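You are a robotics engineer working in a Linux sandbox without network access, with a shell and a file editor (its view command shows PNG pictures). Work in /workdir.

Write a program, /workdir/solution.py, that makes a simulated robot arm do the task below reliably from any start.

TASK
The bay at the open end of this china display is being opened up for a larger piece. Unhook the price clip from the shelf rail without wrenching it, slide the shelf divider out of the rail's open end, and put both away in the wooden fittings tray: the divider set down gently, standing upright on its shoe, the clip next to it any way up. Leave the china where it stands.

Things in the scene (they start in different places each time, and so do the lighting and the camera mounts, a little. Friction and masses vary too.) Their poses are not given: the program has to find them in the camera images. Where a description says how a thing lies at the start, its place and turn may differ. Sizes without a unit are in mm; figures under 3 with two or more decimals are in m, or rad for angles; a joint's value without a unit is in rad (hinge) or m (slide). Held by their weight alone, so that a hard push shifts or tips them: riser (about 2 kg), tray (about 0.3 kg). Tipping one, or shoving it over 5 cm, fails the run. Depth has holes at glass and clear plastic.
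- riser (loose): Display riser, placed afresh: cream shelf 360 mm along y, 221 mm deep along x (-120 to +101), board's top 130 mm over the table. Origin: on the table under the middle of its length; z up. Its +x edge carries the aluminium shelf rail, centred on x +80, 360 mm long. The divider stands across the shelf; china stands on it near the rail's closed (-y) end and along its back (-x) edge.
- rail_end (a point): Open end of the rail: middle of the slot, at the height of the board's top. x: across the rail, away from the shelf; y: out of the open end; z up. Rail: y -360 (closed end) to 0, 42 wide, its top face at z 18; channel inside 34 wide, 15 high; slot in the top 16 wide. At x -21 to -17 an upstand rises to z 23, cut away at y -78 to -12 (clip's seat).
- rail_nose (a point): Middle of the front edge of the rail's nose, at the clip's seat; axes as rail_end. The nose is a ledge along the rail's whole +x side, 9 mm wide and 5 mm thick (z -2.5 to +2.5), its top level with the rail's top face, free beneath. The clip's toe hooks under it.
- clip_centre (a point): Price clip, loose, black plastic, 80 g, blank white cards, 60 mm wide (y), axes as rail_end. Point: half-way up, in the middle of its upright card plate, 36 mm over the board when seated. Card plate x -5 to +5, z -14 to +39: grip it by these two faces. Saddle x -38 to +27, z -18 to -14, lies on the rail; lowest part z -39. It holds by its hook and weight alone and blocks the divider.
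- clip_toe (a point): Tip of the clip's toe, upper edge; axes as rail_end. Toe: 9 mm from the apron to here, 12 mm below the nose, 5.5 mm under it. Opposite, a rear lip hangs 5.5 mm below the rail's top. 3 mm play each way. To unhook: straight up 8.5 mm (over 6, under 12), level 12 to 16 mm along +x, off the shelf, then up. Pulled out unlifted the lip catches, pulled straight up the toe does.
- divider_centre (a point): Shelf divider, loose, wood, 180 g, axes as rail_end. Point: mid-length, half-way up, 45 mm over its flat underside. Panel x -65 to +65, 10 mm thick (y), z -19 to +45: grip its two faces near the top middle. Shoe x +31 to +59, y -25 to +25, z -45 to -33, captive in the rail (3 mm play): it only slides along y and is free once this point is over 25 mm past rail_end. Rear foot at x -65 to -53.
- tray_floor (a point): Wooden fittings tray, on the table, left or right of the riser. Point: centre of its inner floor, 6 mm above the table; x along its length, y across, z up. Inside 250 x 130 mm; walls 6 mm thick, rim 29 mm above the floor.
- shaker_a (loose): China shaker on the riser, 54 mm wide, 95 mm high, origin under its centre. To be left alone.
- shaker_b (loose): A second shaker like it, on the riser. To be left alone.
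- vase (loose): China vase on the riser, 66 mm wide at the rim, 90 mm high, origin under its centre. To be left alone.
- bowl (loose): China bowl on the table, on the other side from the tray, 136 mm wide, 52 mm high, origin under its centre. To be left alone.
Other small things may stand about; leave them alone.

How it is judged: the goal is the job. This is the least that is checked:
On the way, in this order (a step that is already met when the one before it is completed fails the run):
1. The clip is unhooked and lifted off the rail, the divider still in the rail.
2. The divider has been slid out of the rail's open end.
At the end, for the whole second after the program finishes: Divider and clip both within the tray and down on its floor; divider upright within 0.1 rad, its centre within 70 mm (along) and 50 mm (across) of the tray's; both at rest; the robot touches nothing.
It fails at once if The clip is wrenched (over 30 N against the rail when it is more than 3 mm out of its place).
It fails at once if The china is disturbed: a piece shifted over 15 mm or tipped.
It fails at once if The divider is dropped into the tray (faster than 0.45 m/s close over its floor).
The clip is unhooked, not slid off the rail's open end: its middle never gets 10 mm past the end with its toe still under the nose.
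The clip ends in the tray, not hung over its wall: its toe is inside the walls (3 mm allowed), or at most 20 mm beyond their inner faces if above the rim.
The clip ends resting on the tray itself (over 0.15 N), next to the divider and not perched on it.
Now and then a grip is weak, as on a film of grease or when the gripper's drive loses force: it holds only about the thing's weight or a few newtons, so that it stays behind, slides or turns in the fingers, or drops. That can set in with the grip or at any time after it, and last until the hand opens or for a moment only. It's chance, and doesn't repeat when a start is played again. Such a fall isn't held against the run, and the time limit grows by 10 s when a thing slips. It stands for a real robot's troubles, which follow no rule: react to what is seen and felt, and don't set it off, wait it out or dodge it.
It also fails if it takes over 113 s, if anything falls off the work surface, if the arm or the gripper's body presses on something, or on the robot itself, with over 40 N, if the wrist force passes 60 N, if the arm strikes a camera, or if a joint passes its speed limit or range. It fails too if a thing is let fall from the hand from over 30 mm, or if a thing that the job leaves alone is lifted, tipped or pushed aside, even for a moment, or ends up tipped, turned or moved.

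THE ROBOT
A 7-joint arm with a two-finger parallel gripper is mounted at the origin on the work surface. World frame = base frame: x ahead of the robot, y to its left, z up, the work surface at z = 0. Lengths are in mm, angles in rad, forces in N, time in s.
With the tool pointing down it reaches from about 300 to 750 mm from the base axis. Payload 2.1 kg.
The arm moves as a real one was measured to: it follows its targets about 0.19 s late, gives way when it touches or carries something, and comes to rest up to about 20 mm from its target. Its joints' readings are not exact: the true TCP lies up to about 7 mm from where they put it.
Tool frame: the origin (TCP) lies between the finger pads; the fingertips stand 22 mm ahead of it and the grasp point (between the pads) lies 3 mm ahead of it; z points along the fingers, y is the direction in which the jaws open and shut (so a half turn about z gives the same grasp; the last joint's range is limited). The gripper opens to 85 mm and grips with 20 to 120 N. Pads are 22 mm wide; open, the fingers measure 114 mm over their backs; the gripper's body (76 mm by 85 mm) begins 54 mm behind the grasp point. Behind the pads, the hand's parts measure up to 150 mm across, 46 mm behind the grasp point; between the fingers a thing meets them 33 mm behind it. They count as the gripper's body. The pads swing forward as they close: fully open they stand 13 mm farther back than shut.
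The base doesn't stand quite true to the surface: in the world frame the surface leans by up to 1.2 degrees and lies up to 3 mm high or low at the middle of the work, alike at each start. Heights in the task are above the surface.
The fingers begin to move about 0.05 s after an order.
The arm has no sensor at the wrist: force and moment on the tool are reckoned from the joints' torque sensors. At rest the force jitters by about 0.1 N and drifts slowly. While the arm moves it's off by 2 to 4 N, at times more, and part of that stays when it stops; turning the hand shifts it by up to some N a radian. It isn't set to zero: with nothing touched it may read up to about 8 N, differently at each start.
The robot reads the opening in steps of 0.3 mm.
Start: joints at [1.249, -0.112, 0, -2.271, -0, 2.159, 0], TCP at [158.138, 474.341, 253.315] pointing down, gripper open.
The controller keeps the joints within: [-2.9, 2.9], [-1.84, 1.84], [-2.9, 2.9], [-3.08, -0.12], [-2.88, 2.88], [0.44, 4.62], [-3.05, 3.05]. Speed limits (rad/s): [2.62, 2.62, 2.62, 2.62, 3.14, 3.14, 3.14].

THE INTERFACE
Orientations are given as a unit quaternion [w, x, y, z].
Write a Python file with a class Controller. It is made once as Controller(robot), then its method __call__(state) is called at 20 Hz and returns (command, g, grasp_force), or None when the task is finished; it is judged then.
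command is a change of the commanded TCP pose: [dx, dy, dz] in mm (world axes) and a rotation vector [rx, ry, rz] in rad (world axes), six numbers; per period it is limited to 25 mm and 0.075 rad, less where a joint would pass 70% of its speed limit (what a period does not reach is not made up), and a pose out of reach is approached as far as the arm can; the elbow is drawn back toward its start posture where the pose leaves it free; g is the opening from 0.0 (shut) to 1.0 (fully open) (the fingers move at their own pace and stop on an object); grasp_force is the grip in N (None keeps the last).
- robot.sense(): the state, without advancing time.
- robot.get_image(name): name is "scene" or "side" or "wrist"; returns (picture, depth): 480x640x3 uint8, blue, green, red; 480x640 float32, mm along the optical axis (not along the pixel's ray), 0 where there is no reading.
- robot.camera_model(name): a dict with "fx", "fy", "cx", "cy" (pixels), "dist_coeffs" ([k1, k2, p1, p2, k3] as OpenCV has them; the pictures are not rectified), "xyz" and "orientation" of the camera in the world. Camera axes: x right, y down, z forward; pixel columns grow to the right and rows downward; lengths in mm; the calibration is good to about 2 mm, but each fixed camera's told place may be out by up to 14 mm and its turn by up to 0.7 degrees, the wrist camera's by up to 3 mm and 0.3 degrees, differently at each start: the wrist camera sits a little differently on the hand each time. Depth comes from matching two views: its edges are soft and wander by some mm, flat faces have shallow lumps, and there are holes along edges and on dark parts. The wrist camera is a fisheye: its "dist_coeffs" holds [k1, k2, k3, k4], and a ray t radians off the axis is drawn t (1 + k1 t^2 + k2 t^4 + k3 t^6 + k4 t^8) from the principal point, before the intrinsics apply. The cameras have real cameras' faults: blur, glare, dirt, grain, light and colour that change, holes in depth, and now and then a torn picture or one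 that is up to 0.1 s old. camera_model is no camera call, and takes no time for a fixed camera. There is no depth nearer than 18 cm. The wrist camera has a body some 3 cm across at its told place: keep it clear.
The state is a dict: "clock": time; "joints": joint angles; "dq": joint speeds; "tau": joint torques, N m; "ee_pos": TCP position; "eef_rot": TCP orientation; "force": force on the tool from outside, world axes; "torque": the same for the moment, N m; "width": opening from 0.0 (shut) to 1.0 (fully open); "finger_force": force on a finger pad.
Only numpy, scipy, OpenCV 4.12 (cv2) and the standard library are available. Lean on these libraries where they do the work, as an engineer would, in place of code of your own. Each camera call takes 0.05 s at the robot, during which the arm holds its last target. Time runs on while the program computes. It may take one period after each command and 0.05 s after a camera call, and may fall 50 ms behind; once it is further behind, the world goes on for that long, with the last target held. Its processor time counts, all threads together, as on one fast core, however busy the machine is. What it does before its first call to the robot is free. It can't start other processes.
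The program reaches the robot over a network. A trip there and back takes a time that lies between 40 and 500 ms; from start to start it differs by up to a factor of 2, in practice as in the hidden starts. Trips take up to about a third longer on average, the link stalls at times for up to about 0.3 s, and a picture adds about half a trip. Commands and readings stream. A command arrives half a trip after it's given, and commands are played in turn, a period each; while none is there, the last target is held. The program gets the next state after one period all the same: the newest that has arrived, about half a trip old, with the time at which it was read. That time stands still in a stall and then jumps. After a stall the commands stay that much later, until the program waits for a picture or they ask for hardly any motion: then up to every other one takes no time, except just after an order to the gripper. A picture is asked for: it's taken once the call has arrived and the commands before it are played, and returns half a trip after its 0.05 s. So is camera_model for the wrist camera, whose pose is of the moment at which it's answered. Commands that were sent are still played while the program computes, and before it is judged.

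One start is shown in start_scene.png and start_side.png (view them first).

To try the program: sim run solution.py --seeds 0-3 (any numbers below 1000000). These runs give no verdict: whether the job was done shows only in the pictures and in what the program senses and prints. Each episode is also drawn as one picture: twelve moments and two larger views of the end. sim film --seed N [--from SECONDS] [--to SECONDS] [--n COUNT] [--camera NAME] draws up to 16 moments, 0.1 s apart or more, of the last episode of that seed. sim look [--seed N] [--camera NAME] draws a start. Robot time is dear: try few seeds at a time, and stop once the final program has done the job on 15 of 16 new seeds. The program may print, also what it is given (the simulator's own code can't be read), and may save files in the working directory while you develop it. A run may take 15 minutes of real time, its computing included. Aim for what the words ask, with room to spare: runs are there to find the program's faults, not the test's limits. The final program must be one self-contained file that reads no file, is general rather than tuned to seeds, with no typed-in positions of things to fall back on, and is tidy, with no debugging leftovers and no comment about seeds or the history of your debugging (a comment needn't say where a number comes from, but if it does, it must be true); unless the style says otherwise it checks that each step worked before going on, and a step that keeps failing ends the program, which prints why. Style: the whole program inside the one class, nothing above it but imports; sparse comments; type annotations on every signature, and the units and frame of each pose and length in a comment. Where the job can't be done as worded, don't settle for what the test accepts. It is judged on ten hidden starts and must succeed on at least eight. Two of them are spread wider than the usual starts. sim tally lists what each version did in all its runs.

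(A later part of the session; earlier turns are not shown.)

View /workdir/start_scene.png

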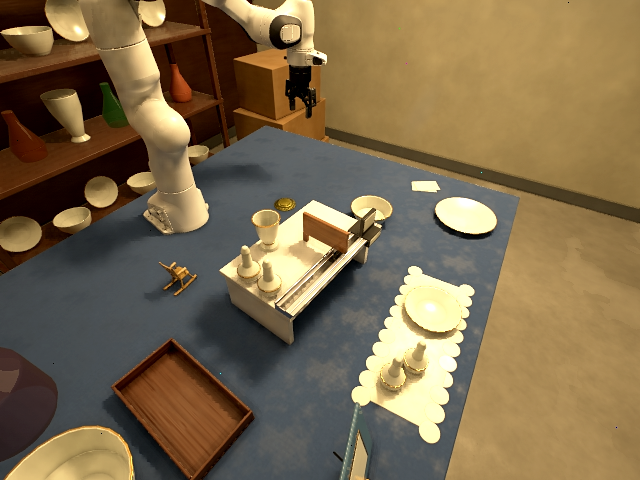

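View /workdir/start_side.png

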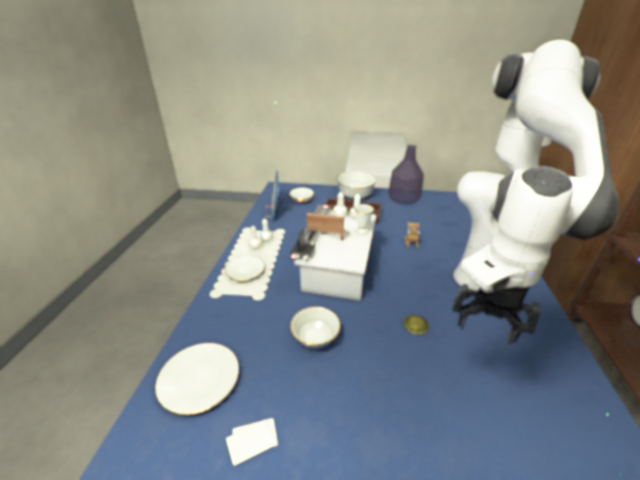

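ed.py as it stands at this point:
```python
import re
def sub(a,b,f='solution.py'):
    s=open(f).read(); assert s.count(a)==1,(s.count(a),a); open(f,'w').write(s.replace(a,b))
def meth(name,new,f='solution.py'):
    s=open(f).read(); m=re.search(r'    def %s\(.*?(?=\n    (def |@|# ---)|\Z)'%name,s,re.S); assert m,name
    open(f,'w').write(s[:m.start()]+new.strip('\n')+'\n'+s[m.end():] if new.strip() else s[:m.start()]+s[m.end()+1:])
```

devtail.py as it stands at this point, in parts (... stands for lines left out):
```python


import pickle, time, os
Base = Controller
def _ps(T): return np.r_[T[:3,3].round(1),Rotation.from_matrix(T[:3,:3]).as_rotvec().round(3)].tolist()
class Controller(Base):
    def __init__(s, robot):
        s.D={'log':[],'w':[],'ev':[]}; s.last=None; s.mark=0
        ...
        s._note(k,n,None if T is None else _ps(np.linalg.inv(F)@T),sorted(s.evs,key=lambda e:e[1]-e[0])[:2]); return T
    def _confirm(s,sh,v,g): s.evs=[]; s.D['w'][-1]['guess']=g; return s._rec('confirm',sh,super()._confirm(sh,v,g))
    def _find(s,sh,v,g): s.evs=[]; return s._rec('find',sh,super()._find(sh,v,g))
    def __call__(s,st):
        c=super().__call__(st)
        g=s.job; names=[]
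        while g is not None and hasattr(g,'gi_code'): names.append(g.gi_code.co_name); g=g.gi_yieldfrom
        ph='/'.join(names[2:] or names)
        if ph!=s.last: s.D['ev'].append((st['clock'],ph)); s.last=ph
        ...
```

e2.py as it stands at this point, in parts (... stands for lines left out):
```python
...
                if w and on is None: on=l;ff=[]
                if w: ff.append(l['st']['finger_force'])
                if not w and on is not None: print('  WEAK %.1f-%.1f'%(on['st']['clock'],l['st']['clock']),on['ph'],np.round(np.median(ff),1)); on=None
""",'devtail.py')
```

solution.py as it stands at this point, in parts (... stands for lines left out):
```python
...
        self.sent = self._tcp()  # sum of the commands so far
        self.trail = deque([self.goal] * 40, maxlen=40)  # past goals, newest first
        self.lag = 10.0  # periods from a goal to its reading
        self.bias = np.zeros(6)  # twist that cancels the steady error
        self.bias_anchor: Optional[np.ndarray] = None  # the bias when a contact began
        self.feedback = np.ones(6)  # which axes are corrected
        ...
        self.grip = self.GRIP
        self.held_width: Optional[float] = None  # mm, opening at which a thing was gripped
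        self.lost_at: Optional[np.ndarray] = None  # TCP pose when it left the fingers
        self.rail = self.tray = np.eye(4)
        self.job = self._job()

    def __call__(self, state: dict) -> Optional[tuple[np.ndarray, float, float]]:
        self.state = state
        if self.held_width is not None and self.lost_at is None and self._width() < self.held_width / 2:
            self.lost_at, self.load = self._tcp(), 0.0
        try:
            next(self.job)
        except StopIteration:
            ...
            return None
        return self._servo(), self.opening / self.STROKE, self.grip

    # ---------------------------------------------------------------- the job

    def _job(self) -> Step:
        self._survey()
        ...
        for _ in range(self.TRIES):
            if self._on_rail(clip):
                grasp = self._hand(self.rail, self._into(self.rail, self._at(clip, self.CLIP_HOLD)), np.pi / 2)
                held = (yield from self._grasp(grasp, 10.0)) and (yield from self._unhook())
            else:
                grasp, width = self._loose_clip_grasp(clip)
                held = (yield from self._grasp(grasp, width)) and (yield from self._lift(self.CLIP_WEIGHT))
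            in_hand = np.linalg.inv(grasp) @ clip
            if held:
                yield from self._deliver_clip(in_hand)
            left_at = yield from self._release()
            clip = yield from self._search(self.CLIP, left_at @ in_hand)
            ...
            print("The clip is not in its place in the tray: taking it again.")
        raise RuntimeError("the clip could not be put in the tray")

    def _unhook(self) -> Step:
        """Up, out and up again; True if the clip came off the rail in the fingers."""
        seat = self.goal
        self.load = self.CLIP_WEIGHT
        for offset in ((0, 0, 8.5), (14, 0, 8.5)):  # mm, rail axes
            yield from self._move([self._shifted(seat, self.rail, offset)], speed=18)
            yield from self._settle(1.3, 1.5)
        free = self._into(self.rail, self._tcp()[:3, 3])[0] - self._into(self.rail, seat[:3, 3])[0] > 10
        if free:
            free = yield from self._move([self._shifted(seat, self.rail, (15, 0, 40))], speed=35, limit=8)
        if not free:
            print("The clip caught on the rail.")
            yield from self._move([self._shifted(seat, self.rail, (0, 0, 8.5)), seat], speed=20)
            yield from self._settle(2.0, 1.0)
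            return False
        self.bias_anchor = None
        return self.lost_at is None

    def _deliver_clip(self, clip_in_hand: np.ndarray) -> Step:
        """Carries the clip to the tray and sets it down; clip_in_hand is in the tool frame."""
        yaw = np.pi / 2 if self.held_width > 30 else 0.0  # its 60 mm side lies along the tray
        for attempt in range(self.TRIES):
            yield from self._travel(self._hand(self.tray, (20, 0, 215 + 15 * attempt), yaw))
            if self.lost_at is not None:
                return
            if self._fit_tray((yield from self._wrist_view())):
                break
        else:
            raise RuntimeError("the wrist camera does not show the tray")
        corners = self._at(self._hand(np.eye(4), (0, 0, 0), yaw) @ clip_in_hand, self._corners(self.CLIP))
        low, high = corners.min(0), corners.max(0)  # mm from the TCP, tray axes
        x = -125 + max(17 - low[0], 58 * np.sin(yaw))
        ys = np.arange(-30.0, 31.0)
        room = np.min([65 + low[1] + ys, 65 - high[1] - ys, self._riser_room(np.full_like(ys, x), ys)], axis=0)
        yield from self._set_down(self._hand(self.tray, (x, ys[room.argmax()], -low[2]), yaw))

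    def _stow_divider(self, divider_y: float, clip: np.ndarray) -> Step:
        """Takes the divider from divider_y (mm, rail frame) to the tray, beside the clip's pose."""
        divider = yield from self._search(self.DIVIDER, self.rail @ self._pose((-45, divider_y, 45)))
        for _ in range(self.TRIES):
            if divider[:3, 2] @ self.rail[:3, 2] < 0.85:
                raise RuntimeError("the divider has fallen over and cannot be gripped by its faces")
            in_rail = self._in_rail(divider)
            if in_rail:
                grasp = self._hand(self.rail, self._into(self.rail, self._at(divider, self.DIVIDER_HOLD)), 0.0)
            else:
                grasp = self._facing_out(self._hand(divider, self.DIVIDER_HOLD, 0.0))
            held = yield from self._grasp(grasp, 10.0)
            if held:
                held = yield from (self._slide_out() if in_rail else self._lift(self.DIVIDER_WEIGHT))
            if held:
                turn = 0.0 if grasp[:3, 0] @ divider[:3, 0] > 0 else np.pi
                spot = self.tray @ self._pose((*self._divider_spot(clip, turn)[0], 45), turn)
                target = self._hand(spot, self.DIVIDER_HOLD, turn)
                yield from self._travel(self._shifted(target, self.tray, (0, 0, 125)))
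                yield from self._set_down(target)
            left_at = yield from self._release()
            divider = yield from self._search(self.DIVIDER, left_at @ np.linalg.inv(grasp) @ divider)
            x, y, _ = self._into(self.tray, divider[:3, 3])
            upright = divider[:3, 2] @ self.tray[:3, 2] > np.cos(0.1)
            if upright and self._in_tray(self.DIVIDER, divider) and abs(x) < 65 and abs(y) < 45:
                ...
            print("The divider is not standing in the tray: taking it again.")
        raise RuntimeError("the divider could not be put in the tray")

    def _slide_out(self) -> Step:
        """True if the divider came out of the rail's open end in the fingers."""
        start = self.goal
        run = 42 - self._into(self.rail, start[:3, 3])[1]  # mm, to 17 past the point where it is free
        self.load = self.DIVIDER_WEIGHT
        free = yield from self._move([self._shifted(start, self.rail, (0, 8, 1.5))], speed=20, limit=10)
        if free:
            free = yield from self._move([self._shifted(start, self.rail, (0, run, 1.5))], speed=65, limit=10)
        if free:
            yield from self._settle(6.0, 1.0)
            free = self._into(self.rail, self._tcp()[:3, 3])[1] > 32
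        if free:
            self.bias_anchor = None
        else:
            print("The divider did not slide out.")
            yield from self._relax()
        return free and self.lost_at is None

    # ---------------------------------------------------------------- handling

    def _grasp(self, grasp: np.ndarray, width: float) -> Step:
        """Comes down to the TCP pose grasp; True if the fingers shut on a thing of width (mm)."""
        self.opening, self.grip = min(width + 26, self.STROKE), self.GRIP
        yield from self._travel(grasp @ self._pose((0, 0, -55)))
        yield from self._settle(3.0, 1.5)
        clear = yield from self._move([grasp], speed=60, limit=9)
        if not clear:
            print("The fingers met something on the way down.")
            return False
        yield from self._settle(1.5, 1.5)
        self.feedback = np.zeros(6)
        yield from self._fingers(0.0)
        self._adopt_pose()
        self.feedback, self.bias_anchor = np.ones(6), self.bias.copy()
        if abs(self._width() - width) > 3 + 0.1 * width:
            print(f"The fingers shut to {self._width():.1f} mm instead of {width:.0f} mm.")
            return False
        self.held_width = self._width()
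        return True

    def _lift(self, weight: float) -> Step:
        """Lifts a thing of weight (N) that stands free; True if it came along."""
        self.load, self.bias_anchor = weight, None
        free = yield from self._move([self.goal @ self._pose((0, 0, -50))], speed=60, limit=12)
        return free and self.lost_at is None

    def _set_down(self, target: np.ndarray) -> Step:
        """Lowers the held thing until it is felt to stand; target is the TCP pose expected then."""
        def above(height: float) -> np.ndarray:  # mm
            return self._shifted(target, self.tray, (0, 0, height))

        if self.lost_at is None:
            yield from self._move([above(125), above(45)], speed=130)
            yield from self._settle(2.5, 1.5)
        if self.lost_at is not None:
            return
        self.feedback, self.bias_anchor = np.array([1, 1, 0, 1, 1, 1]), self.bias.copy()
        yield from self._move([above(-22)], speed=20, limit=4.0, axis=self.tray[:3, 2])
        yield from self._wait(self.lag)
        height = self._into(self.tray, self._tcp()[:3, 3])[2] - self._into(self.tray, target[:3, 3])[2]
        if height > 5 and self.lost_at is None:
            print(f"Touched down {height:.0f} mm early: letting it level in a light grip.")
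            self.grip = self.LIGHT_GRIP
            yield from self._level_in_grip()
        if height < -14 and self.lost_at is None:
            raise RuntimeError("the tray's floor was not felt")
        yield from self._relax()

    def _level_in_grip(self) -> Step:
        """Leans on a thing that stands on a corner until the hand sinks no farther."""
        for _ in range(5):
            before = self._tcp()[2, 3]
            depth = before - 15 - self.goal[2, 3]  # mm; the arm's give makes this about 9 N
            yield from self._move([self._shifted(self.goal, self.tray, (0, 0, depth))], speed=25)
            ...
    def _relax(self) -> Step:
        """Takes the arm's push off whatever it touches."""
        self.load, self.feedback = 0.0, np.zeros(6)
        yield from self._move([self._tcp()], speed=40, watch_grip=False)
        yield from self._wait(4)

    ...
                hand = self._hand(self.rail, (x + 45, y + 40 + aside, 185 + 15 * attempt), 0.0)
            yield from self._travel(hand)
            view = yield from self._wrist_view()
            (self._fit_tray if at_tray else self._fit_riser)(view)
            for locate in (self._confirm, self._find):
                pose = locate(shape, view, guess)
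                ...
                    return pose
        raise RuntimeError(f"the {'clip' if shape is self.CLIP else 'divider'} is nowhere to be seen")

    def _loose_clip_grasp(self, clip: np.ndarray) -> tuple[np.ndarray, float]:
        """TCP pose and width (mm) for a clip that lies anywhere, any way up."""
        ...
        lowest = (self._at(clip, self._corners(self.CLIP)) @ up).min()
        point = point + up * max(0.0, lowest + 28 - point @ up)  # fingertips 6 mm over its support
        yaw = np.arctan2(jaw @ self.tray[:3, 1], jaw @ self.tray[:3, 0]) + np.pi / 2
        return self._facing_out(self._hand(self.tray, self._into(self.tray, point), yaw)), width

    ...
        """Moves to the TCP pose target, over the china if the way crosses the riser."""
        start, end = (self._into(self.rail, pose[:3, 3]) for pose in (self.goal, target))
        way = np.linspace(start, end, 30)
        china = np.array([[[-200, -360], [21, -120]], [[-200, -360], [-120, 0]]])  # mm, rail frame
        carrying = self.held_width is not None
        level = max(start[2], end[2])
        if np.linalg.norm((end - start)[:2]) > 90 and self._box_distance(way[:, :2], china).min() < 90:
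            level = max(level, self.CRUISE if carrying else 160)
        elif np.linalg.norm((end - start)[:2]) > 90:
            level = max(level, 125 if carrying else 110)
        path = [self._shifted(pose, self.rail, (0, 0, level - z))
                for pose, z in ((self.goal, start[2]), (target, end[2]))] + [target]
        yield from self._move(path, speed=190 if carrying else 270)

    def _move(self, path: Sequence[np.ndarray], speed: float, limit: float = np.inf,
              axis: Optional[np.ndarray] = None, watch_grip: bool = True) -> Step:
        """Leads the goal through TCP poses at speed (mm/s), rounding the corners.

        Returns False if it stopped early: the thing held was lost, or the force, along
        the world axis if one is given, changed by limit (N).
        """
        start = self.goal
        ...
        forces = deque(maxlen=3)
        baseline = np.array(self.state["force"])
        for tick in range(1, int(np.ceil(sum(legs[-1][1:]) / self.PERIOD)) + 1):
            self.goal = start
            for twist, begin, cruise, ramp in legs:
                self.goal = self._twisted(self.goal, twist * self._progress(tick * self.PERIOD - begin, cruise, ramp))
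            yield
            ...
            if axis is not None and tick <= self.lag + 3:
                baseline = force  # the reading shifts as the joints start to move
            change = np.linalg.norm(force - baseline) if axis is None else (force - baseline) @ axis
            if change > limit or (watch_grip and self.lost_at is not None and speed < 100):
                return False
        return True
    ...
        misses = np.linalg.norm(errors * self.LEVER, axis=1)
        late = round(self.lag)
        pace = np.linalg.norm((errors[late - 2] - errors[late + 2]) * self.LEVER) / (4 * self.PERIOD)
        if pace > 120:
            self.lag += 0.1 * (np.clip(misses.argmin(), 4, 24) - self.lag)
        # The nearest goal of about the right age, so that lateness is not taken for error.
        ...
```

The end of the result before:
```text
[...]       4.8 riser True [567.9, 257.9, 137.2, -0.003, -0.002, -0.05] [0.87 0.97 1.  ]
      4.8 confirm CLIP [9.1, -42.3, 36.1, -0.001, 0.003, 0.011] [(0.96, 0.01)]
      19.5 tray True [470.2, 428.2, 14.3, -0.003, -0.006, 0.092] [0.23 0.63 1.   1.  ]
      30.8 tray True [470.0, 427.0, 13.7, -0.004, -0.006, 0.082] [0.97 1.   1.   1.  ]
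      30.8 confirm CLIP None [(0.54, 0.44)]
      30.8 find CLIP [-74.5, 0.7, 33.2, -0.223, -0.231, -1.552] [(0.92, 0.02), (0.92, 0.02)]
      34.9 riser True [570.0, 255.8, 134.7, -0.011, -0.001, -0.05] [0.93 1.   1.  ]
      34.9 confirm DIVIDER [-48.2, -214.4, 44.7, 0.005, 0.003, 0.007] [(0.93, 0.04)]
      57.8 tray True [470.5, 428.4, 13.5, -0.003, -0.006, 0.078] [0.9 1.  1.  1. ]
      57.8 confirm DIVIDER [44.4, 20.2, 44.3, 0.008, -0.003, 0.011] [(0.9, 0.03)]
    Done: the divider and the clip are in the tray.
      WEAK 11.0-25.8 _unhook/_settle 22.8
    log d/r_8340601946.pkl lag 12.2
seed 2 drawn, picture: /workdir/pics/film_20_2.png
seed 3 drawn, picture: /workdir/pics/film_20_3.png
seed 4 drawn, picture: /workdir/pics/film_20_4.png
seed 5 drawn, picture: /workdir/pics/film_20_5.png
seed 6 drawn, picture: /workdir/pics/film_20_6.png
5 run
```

```bash
cd /workdir; python3 pl.py d/r_8340601946.pkl >/dev/null; cp m.png m3.png;  python3 pl.py d/r_8241727444.pkl >/dev/null
```

View /workdir/m.png

View /workdir/m3.png

View /workdir/m2.png

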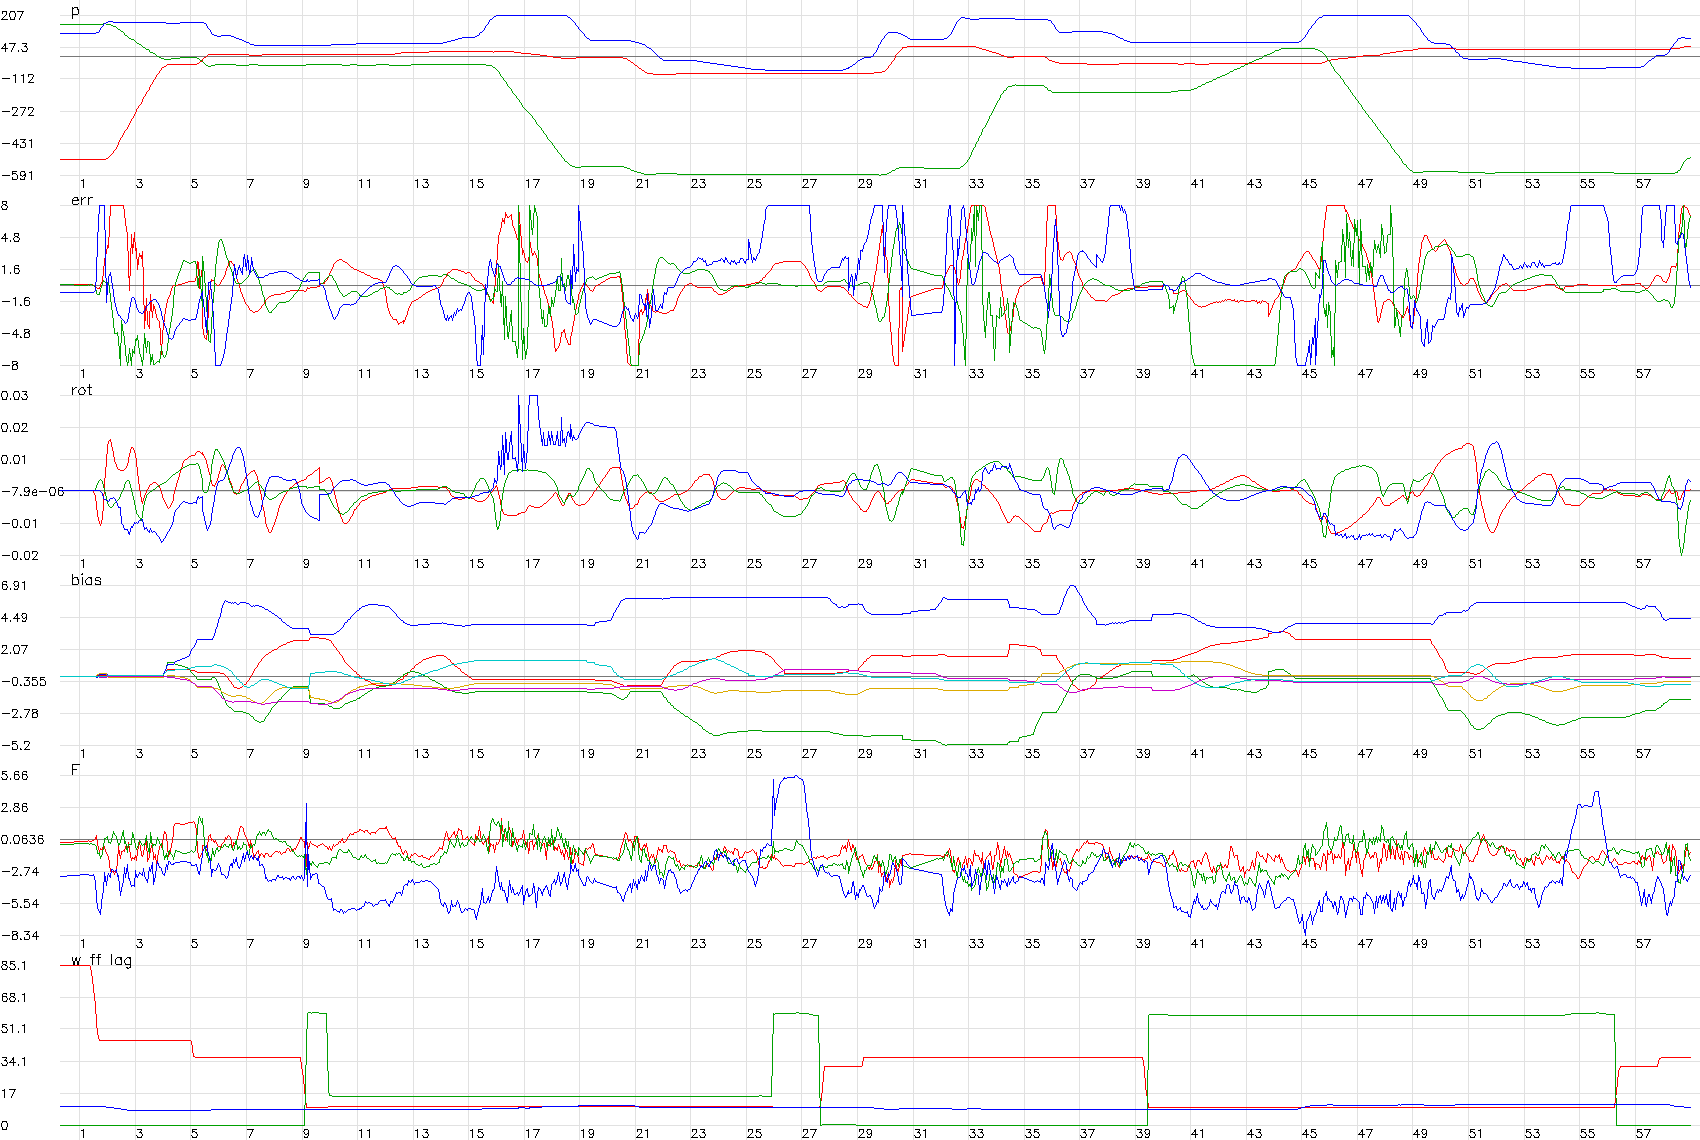

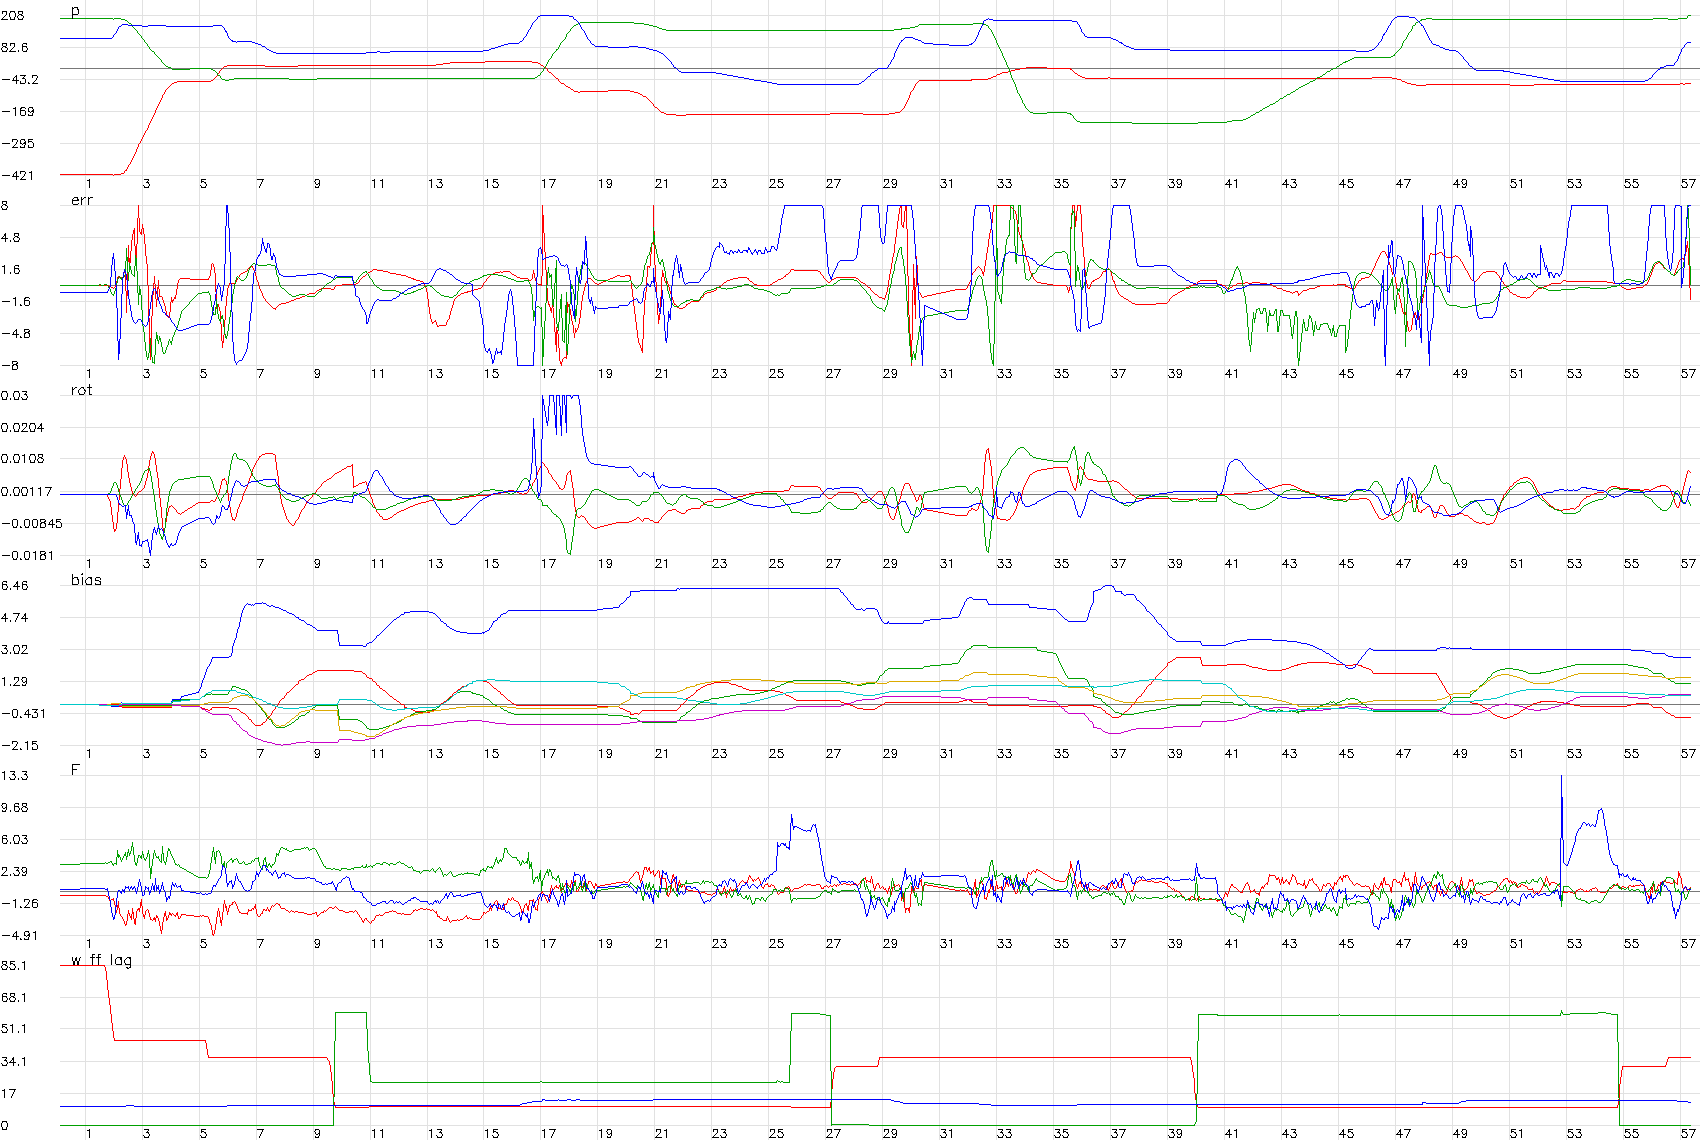

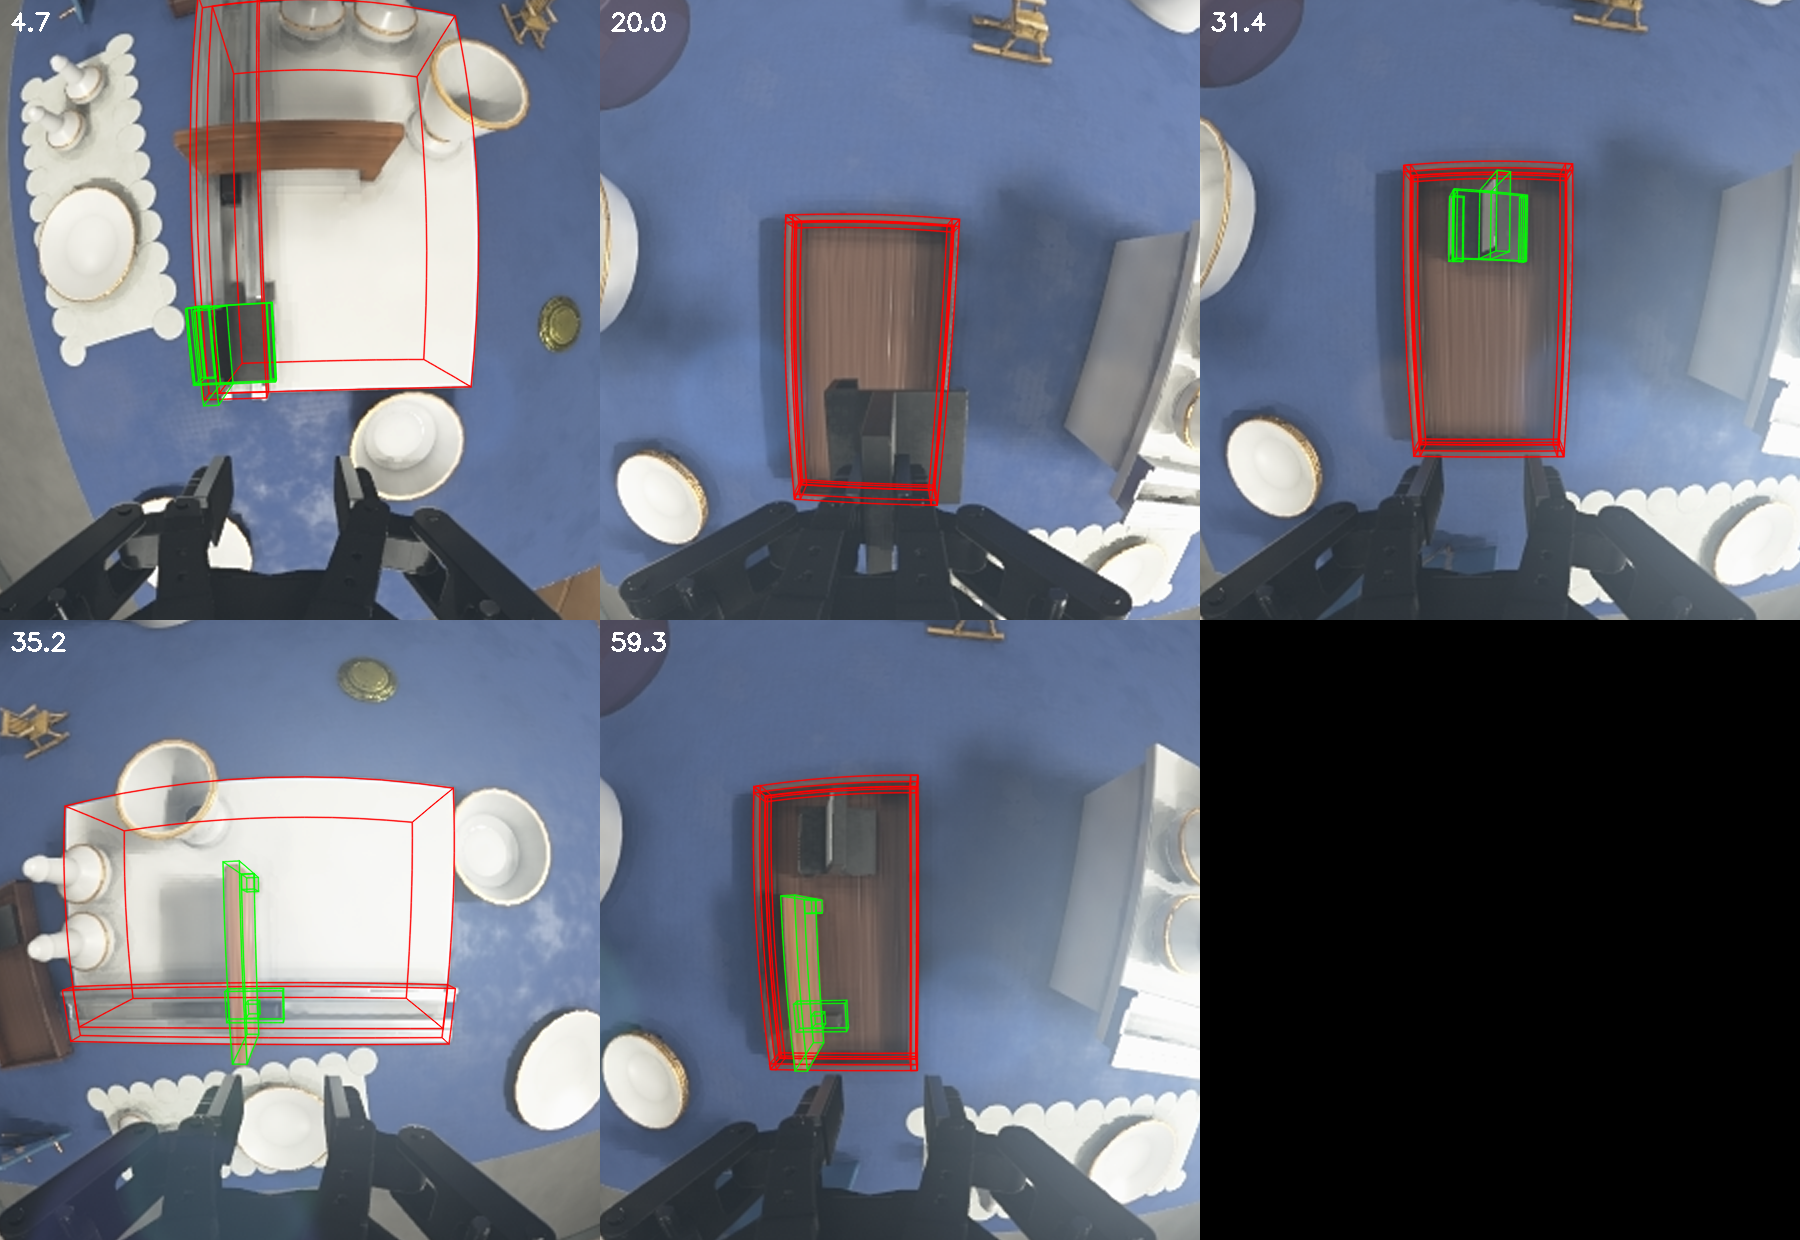

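```bash
cd /workdir; cat > e3.py <<'E'
from ed import *
sub("self.bias = np.zeros(6)  # twist that cancels the steady error","self.bias = np.array([0, 0, 4.5, 0, 0, 0])  # twist that cancels the steady error, at first the arm's sag")
sub("        self.rail = self.tray = np.eye(4)\n","""        self.squeeze = deque([0.0], maxlen=3)  # N, latest finger forces
        self.weak = False  # the present grip has been felt to lose force
        self.rail = self.tray = np.eye(4)
        self.scenery = np.zeros((0, 3))  # mm, world: depth points of the latest search
""")
sub("""        if self.held_width is not None and self.lost_at is None and self._width() < self.held_width / 2:
            self.lost_at, self.load = self._tcp(), 0.0
""","""        self._feel_grip()
""")
sub("""    # ---------------------------------------------------------------- the job
""","""    def _feel_grip(self) -> None:
        self.squeeze.append(self.state["finger_force"])
        if self.held_width is not None and self.lost_at is None:
            self.weak |= max(self.squeeze) < 0.65 * self.grip
            if self._width() < self.held_width / 2:
                self.lost_at, self.load = self._tcp(), 0.0

    # ---------------------------------------------------------------- the job
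""")
sub("held = (yield from self._grasp(grasp, 10.0)) and (yield from self._unhook())","held = (yield from self._grasp(grasp, 10.0)) and (yield from self._work_free(self._unhook))")
sub("grasp, width = self._loose_clip_grasp(clip)","grasp, width = self._clear_grasp(self.CLIP, clip, self._clip_holds(clip))")
meth('_unhook','''
    def _unhook(self) -> Step:
        """Up, out and up again; True if the clip came off the rail in a sound grip, else it is put back."""
        seat = self.goal
        self.load = self.CLIP_WEIGHT
        way_back, free = [seat], True
        for offset, speed in (((0, 0, 8.5), 18), ((14, 0, 8.5), 18), ((14, 0, 38), 35)):  # mm, rail axes; mm/s
            target = self._shifted(seat, self.rail, offset)
            free = yield from self._move([target], speed, limit=12, abort=self._grip_failed)
            if free:
                yield from self._settle(1.5 if speed < 20 else 5.0, 1.2)
                free = np.linalg.norm(self._twist(self._tcp(), target)[:3]) < (4.0 if speed < 20 else 8.0)
            if not free or self._grip_failed():
                break
            way_back.insert(0, target)
        else:
            return True
        if self.lost_at is None:
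            print("The grip on the clip went weak." if self.weak else "The clip caught on the rail.")
            for pose in way_back:
                yield from self._move([pose], speed=25)
            yield from self._settle(2.0, 0.6)
            self.load = 0.0
        return False
''')
meth('_deliver_clip','''
    def _deliver_clip(self, clip_in_hand: np.ndarray) -> Step:
        """Carries the clip to the tray's near end and sets it down; clip_in_hand is in the tool frame."""
        for attempt in range(self.TRIES):
            yield from self._travel(self._hand(self.tray, (35, 0, 215 + 15 * attempt), 0.0))
            if self.lost_at is not None:
                return
            if self._fit_tray((yield from self._wrist_view())):
                break
        else:
            raise RuntimeError("the wrist camera does not show the tray")
        yaw = 0.0
        if self.held_width > 30:  # held by its sides: jaws along the tray, camera away from the riser
            yaw = np.copysign(np.pi / 2, self._into(self.tray, self.rail[:3, 3])[1])
        corners = self._at(self._hand(np.eye(4), (0, 0, 0), yaw) @ clip_in_hand, self._corners(self.CLIP))
        low, high = corners.min(0), corners.max(0)  # mm from the TCP, tray axes
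        x = -125 + max(17 - low[0], 62 * abs(np.sin(yaw)))
        ys = np.arange(-30.0, 31.0)
        room = np.min([65 + low[1] + ys, 65 - high[1] - ys, self._riser_room(np.full_like(ys, x), ys)], axis=0)
        yield from self._set_down(self._hand(self.tray, (x, ys[room.argmax()], -low[2]), yaw))
''')
sub("""            in_rail = self._in_rail(divider)
            if in_rail:
                grasp = self._hand(self.rail, self._into(self.rail, self._at(divider, self.DIVIDER_HOLD)), 0.0)
            else:
                grasp = self._facing_out(self._hand(divider, self.DIVIDER_HOLD, 0.0))
            held = yield from self._grasp(grasp, 10.0)
            if held:
                held = yield from (self._slide_out() if in_rail else self._lift(self.DIVIDER_WEIGHT))
            if held:
                turn = 0.0 if grasp[:3, 0] @ divider[:3, 0] > 0 else np.pi
                spot = self.tray @ self._pose((*self._divider_spot(clip, turn)[0], 45), turn)
                target = self._hand(spot, self.DIVIDER_HOLD, turn)
                yield from self._travel(self._shifted(target, self.tray, (0, 0, 125)))
                yield from self._set_down(target)
            left_at = yield from self._release()
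            divider = yield from self._search(self.DIVIDER, left_at @ np.linalg.inv(grasp) @ divider)
""","""            if self._in_rail(divider):
                divider = self.rail @ self._pose(self._into(self.rail, divider[:3, 3]))
                grasp = self._hand(divider, self.DIVIDER_HOLD, 0.0)
                held = (yield from self._grasp(grasp, 10.0)) and (yield from self._work_free(self._slide_out))
            else:
                holds = [(self._hand(divider, self.DIVIDER_HOLD, 0.0), 10.0)]
                grasp, width = self._clear_grasp(self.DIVIDER, divider, holds)
                held = (yield from self._grasp(grasp, width)) and (yield from self._lift(self.DIVIDER_WEIGHT))
            in_hand = np.linalg.inv(grasp) @ divider
            if held:
                turn = 0.0 if in_hand[0, 0] > 0 else np.pi
                spot = self.tray @ self._pose((*self._divider_spot(clip, turn)[0], 45), turn)
                yield from self._set_down(spot @ np.linalg.inv(in_hand), level=True)
            left_at = yield from self._release()
            divider = yield from self._search(self.DIVIDER, left_at @ in_hand)
""")
meth('_slide_out','''
    def _slide_out(self) -> Step:
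        """True if the divider came out of the rail's open end in the fingers, else it is left standing."""
        def along(pose: np.ndarray) -> float:  # mm past the rail's end
            return self._into(self.rail, pose[:3, 3])[1]

        def abort() -> bool:  # past the board's edge it has nothing to stand on
            return self.lost_at is not None or (self.weak and along(self.goal) < -6)

        start = self.goal
        self.load = self.DIVIDER_WEIGHT
        free = True
        for run, speed in ((8, 20), (42 - along(start), 65)):  # mm, mm/s
            target = self._shifted(start, self.rail, (0, run, 1.5))
            free = free and (yield from self._move([target], speed, limit=10, abort=abort))
        if free:
            yield from self._settle(6.0, 1.0)
            free = along(self._tcp()) > 32
        if not free and self.lost_at is None:
            print("The grip on the divider went weak." if self.weak else "The divider stuck in the rail.")
            yield from self._wait(self.lag)
            stop = min(along(self._tcp()), -20) - along(start)
            yield from self._move([self._shifted(start, self.rail, (0, stop, 1.5))], speed=30, limit=12)
            yield from self._move([self._shifted(self.goal, self.rail, (0, 0, -1.5))], speed=20)
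            self.load = 0.0
            yield from self._settle(2.0, 0.5)
            if along(self._tcp()) > 0:
                raise RuntimeError("the divider is jammed in the rail's end")
        return free and self.lost_at is None
''')
meth('_grasp','''
    def _grasp(self, grasp: np.ndarray, width: float) -> Step:
        """Comes down to the TCP pose grasp; True if the fingers shut on a thing of width (mm)."""
        self.opening = self._approach_opening(width)
        yield from self._travel(grasp @ self._pose((0, 0, -60)))
        yield from self._settle(3.0, 1.2)
        if not (yield from self._move([grasp], speed=60, limit=9)):
            print("The fingers met something on the way down.")
            return False
        yield from self._settle(1.5, 1.2)
        return (yield from self._close(width))

    def _approach_opening(self, width: float) -> float:
        """The opening (mm) with which to come down over a thing of width (mm)."""
        return min(width + 26, self.STROKE)

    def _close(self, width: float) -> Step:
        """Shuts the fingers where they are; True if they met a thing of width (mm)."""
        self.feedback, self.grip = np.zeros(6), self.GRIP
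        yield from self._fingers(0.0)
        self._adopt_pose()
        self.feedback, self.bias_anchor = np.ones(6), self.bias.copy()
        if abs(self._width() - width) > 3 + 0.1 * width:
            print(f"The fingers shut to {self._width():.1f} mm instead of {width:.0f} mm.")
            return False
        self.held_width, self.weak = self._width(), False
        return True

    def _grip_failed(self) -> bool:
        return self.weak or self.lost_at is not None

    def _work_free(self, step: Callable[[], Step]) -> Step:
        """Runs a step that frees the held thing from the rail, gripping again if the grip goes weak."""
        for _ in range(self.TRIES):
            if (yield from step()):
                self.bias_anchor = None
                return True
            if self.lost_at is not None or not self.weak:
                break
            width, self.held_width = self.held_width, None
            yield from self._fingers(self._width() + 14)
            if not (yield from self._close(width)):
                break
        return False
''')
meth('_lift','''
    def _lift(self, weight: float) -> Step:
        """Lifts a thing of weight (N) that stands free; True if it came along, else it is put back."""
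        start = self.goal
        self.load, self.bias_anchor = weight, None
        if (yield from self._move([start @ self._pose((0, 0, -50))], speed=50, limit=12, abort=self._grip_failed)):
            return True
        if self.lost_at is None:
            yield from self._move([start], speed=40)
            yield from self._settle(3.0, 0.5)
        return False
''')
meth('_set_down','''
    def _set_down(self, target: np.ndarray, level: bool = False) -> Step:
        """Brings the held thing down until it is felt to stand; target is the TCP pose expected then."""
        def above(height: float) -> np.ndarray:  # mm
            return self._shifted(target, self.tray, (0, 0, height))

        def lost() -> bool:
            return self.lost_at is not None

        yield from self._travel(above(100))
        yield from self._move([above(48)], speed=90, abort=lost)
        if lost():
            return
        yield from self._settle(2.5, 1.2)
        self.feedback, self.bias_anchor = np.array([1, 1, 0, 1, 1, 1]), self.bias.copy()
        yield from self._move([above(-24)], speed=20, limit=3.5, axis=self.tray[:3, 2], abort=lost)
        yield from self._wait(self.lag)
        if lost():
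            return
        height = self._twist(target, self._tcp())[:3] @ self.tray[:3, 2]
        if level and height > 6:
            print(f"Touched down {height:.0f} mm early: leaning on it in a light grip to level it.")
            yield from self._level_in_grip()
        yield from self._relax()
''')
sub("""        for _ in range(5):
            before""","""        self.grip = self.LIGHT_GRIP
        for _ in range(5):
            before""")
sub("speed=40, watch_grip=False)","speed=40)")
sub("""        path = [self._shifted(pose""","""        path = [self._shifted(pose""")
sub("china = np.array([[[-200, -360], [21, -120]], [[-200, -360], [-120, 0]]])","china = np.array([[[-200, -360], [21, -135]], [[-200, -360], [-120, 0]]])")
sub("china).min() < 90:","china).min() < 78:")
sub("yield from self._move(path, speed=190 if carrying else 270)","yield from self._move(path, speed=190 if carrying else 270, abort=lambda: self.lost_at is not None)")
sub("axis: Optional[np.ndarray] = None, watch_grip: bool = True) -> Step:","axis: Optional[np.ndarray] = None, abort: Optional[Callable[[], bool]] = None) -> Step:")
sub("""Returns False if it stopped early: the thing held was lost, or the force, along
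        the world axis if one is given, changed by limit (N).""","""Returns False if it stopped early: abort asked for it, or the force, along the
        world axis if one is given, changed by limit (N).""")
sub("""            self.goal = start
            for twist""","""            if abort is not None and abort():
                return False
            self.goal = start
            for twist""")
sub("if change > limit or (watch_grip and self.lost_at is not None and speed < 100):","if change > limit:")
sub("if pace > 120:","if pace > 55:")
sub("            (self._fit_tray if at_tray","            self.scenery = view.points\n            (self._fit_tray if at_tray")
meth('_loose_clip_grasp','''
    def _clip_holds(self, clip: np.ndarray) -> list[tuple[np.ndarray, float]]:
        """TCP poses and widths (mm) at which a clip that lies any way up can be gripped from above."""
        up = self.tray[:3, 2]
        floor = (self._at(clip, self._corners(self.CLIP)) @ up).min()
        sides = (clip[:3, 1], self._at(clip, (0, 0, -6)), 60.0)
        if clip[:3, 2] @ up > 0.9:
            options = [(clip[:3, 0], self._at(clip, self.CLIP_HOLD), 10.0), sides]
        elif abs(clip[:3, 1] @ up) > 0.7:
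            options = [(clip[:3, 0], self._at(clip, (0, 0, 12)) + 10 * up, 10.0)]
        else:
            options = [sides]
        holds = []
        for jaw, point, width in options:
            point = point + up * max(0.0, floor + 28 - point @ up)  # fingertips 6 mm over its support
            yaw = np.arctan2(jaw @ self.tray[:3, 1], jaw @ self.tray[:3, 0]) + np.pi / 2
            holds.append((self._hand(self.tray, self._into(self.tray, point), yaw), width))
        return holds

    def _clear_grasp(self, shape: np.ndarray, pose: np.ndarray,
                     holds: list[tuple[np.ndarray, float]]) -> tuple[np.ndarray, float]:
        """The hold (TCP pose, width in mm), turned and tipped as needed, that leaves the hand room."""
        points = self.scenery[np.linalg.norm(self.scenery - pose[:3, 3], axis=1) < 280]
        points = np.vstack([self._thin(points, 5.0), self._at(self.rail, self._outline(self.RISER))])
        floor = self._at(pose, self._corners(shape))[:, 2].min()
        points = points[(points[:, 2] > floor + 9) & (self._box_distance(self._into(pose, points), shape) > 9)]
        choices = []
        for (hold, width), turn, tip in product(holds, (0, np.pi), (0, 0.25, -0.25, 0.5, -0.5)):
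            grasp = hold @ self._pose((0, 0, 0), turn) @ self._twisted(np.eye(4), np.array([0, 0, 0, 0, tip, 0]))
            yaw, bearing = np.arctan2(grasp[1, 0], grasp[0, 0]), np.arctan2(grasp[1, 3], grasp[0, 3])
            flange = self._at(grasp, (0, 0, -150))
            if max(abs(yaw), abs(yaw - bearing)) > 2.4 or not 260 < np.hypot(*flange[:2]) < 770:
                continue
            back = self._approach_opening(width) / 2 + 15
            hand = np.array([[[-12, -back, -400], [12, back, 22]], [[-20, -72, -400], [20, 72, -38]],
                             [[-39, -43, -400], [39, 43, -50]], [[-92, -28, -400], [0, 12, -103]],
                             [[-55, -55, -400], [55, 55, -145]]])  # mm, tool frame, drawn out along the way in
            room = self._box_distance(self._into(grasp, points), hand).min()
            choices.append((min(room, 15) - 8 * abs(tip) - abs(yaw) - width / 30, room, grasp, width))
        choices = [choice for choice in choices if choice[1] > 1]
        if not choices:
            raise RuntimeError("the hand has no room to pick up what was dropped")
        return max(choices, key=lambda choice: choice[0])[2:]
''')
meth('_facing_out','')
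sub("""    def __call__(s,st):
        c=super().__call__(st)
""","""    def __call__(s,st):
        c=super().__call__(st)
        if c is not None and INJECT: c=INJECT(s,c)
""",'devtail.py')
sub("Base = Controller\n","Base = Controller\nINJECT=None\n",'devtail.py')
E
python3 e3.py; cat > go.sh <<'E'
cat solution.py devtail.py $2 > dev.py; sim run dev.py --seeds $1 | grep -v drawn
E
cat > inj1.py <<'E'
def INJECT(s,c):
    if 'relax' in (s.last or '') : s.grip=20.; return c[0],c[1],20.
    return c
E
sh go.sh 7-10 inj1.py
```

```text
seed 7: ran (56.28 s, 1.76 s of it while the program computed)
  peaks (forces smoothed over 0.04 s; joint_speed as a share of its limit): {'wrist_N': 7.16, 'joint_speed': 0.42}
  printed:
      4.7 riser True [579.3, 285.1, 134.8, -0.001, 0.0, -0.091] [0.87 0.97 1.  ]
      4.7 confirm CLIP [9.6, -43.3, 36.1, -0.002, -0.001, -0.007] [(0.96, 0.02)]
    The grip on the clip went weak.
      20.7 tray True [387.9, 410.7, 12.0, 0.001, -0.006, 0.095] [0.03 1.   1.   1.  ]
      30.1 tray True [387.3, 410.9, 11.6, 0.001, -0.005, 0.096] [0.87 1.   1.   1.  ]
      30.1 confirm CLIP None [(0.47, 0.97)]
      30.1 find CLIP [-74.9, -10.3, 33.2, -0.202, -0.236, -1.437] [(0.89, 0.01), (0.89, 0.01)]
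      33.7 riser True [580.9, 282.0, 132.7, -0.008, -0.002, -0.091] [0.93 1.   1.  ]
      33.7 confirm DIVIDER [-44.3, -189.6, 45.0, 0.008, 0.002, 0.002] [(0.93, 0.04)]
      54.7 tray True [388.0, 411.4, 11.9, 0.001, -0.006, 0.095] [0.9 1.  1.  1. ]
      54.7 confirm DIVIDER [39.9, 14.2, 45.0, 0.007, 0.0, -0.0] [(0.89, 0.03)]
    Done: the divider and the clip are in the tray.
    log d/r_8634481614.pkl lag 9.9
seed 8: ran (66.14 s, 1.6 s of it while the program computed)
  peaks (forces smoothed over 0.04 s; joint_speed as a share of its limit): {'wrist_N': 8.51, 'joint_speed': 0.42}
  printed:
      5.4 riser True [642.5, 299.6, 134.6, -0.002, 0.003, 0.066] [0.5  1.   0.63]
      5.4 confirm CLIP [9.2, -43.4, 36.1, -0.003, -0.003, -0.0] [(0.95, 0.0)]
      20.3 tray True [606.0, -290.8, 11.4, -0.012, 0.006, -0.035] [0.1  0.67 1.   1.  ]
      32.7 tray True [606.9, -291.0, 11.9, -0.014, 0.005, -0.036] [0.8 1.  1.  1. ]
      32.7 confirm CLIP None [(0.49, 0.41)]
      32.7 find CLIP [-77.0, -0.8, 33.0, -0.214, -0.231, -1.572] [(0.9, 0.02), (0.9, 0.02)]
      36.8 riser True [645.6, 296.1, 133.0, -0.01, -0.002, 0.067] [0.47 1.   0.57]
      36.8 confirm DIVIDER [-44.7, -187.7, 44.9, 0.003, 0.001, 0.007] [(0.94, 0.02)]
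    The grip on the divider went weak.
      64.5 tray True [605.5, -291.5, 11.9, -0.013, 0.004, -0.039] [1. 1. 1. 1.]
      64.5 confirm DIVIDER [40.0, -22.6, 44.6, -0.002, 0.003, 0.0] [(0.93, 0.01)]
    Done: the divider and the clip are in the tray.
      WEAK 42.2-43.1 _work_free/_slide_out/_move 8.9
      WEAK 60.9-61.1 _set_down/_relax/_wait 21.5
    log d/r_8647993189.pkl lag 10.1
seed 9: ran (60.33 s, 1.62 s of it while the program computed)
  peaks (forces smoothed over 0.04 s; joint_speed as a share of its limit): {'wrist_N': 6.67, 'joint_speed': 0.28}
  printed:
      5.0 riser True [526.1, 102.7, 134.5, -0.009, 0.002, 0.073] [0.87 0.93 0.93]
      5.0 confirm CLIP [9.7, -43.6, 36.0, -0.009, -0.002, -0.004] [(0.95, 0.01)]
      19.2 tray True [459.3, -427.7, 12.2, -0.012, 0.013, 0.005] [0.07 0.63 0.87 0.8 ]
      31.2 tray True [458.5, -429.3, 12.9, -0.016, 0.014, 0.005] [0.8 1.  1.  1. ]
      31.2 confirm CLIP None [(0.52, 0.4)]
      31.2 find CLIP [-76.5, -5.6, 33.3, -0.226, -0.225, -1.558] [(0.93, 0.01), (0.93, 0.01)]
      35.0 riser True [527.5, 102.6, 132.6, -0.011, 0.006, 0.072] [0.9  1.   0.83]
      35.0 confirm DIVIDER [-41.6, -191.9, 45.1, 0.002, -0.006, 0.003] [(0.92, 0.03)]
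      58.8 tray True [457.2, -428.2, 12.2, -0.014, 0.015, 0.004] [1. 1. 1. 1.]
      58.8 confirm DIVIDER [35.8, 16.0, 44.9, 0.006, -0.0, -0.011] [(0.9, 0.03)]
    Done: the divider and the clip are in the tray.
    log d/r_8635302908.pkl lag 11.8
seed 10: ran (55.58 s, 1.72 s of it while the program computed)
  peaks (forces smoothed over 0.04 s; joint_speed as a share of its limit): {'wrist_N': 9.08, 'joint_speed': 0.38}
  printed:
      4.7 riser True [595.9, 121.7, 132.2, -0.008, -0.002, -0.114] [0.9  0.   0.97]
      4.7 confirm CLIP [9.6, -45.4, 36.3, -0.002, -0.002, -0.007] [(0.93, 0.0)]
      19.0 tray True [422.9, 319.0, 9.6, -0.004, -0.003, 0.021] [0.   0.37 0.97 0.6 ]
      30.4 tray True [417.2, 317.8, 9.2, -0.005, -0.002, 0.019] [1. 1. 1. 1.]
      30.4 confirm CLIP None [(0.45, 0.46)]
      30.4 find CLIP [-68.4, -8.3, 33.2, -0.217, -0.228, -1.556] [(0.91, 0.01), (0.91, 0.01)]
      34.1 riser True [595.5, 116.4, 130.3, -0.013, 0.002, -0.115] [0.93 1.   0.9 ]
      34.1 confirm DIVIDER [-43.4, -153.4, 44.9, 0.003, -0.004, 0.001] [(0.93, 0.02)]
      54.1 tray True [417.5, 318.7, 10.1, -0.004, -0.003, 0.019] [0.97 1.   1.   1.  ]
      54.1 confirm DIVIDER [42.9, 5.2, 44.7, 0.008, -0.005, -0.002] [(0.9, 0.05)]
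    Done: the divider and the clip are in the tray.
    log d/r_8628650242.pkl lag 8.8
4 run
```

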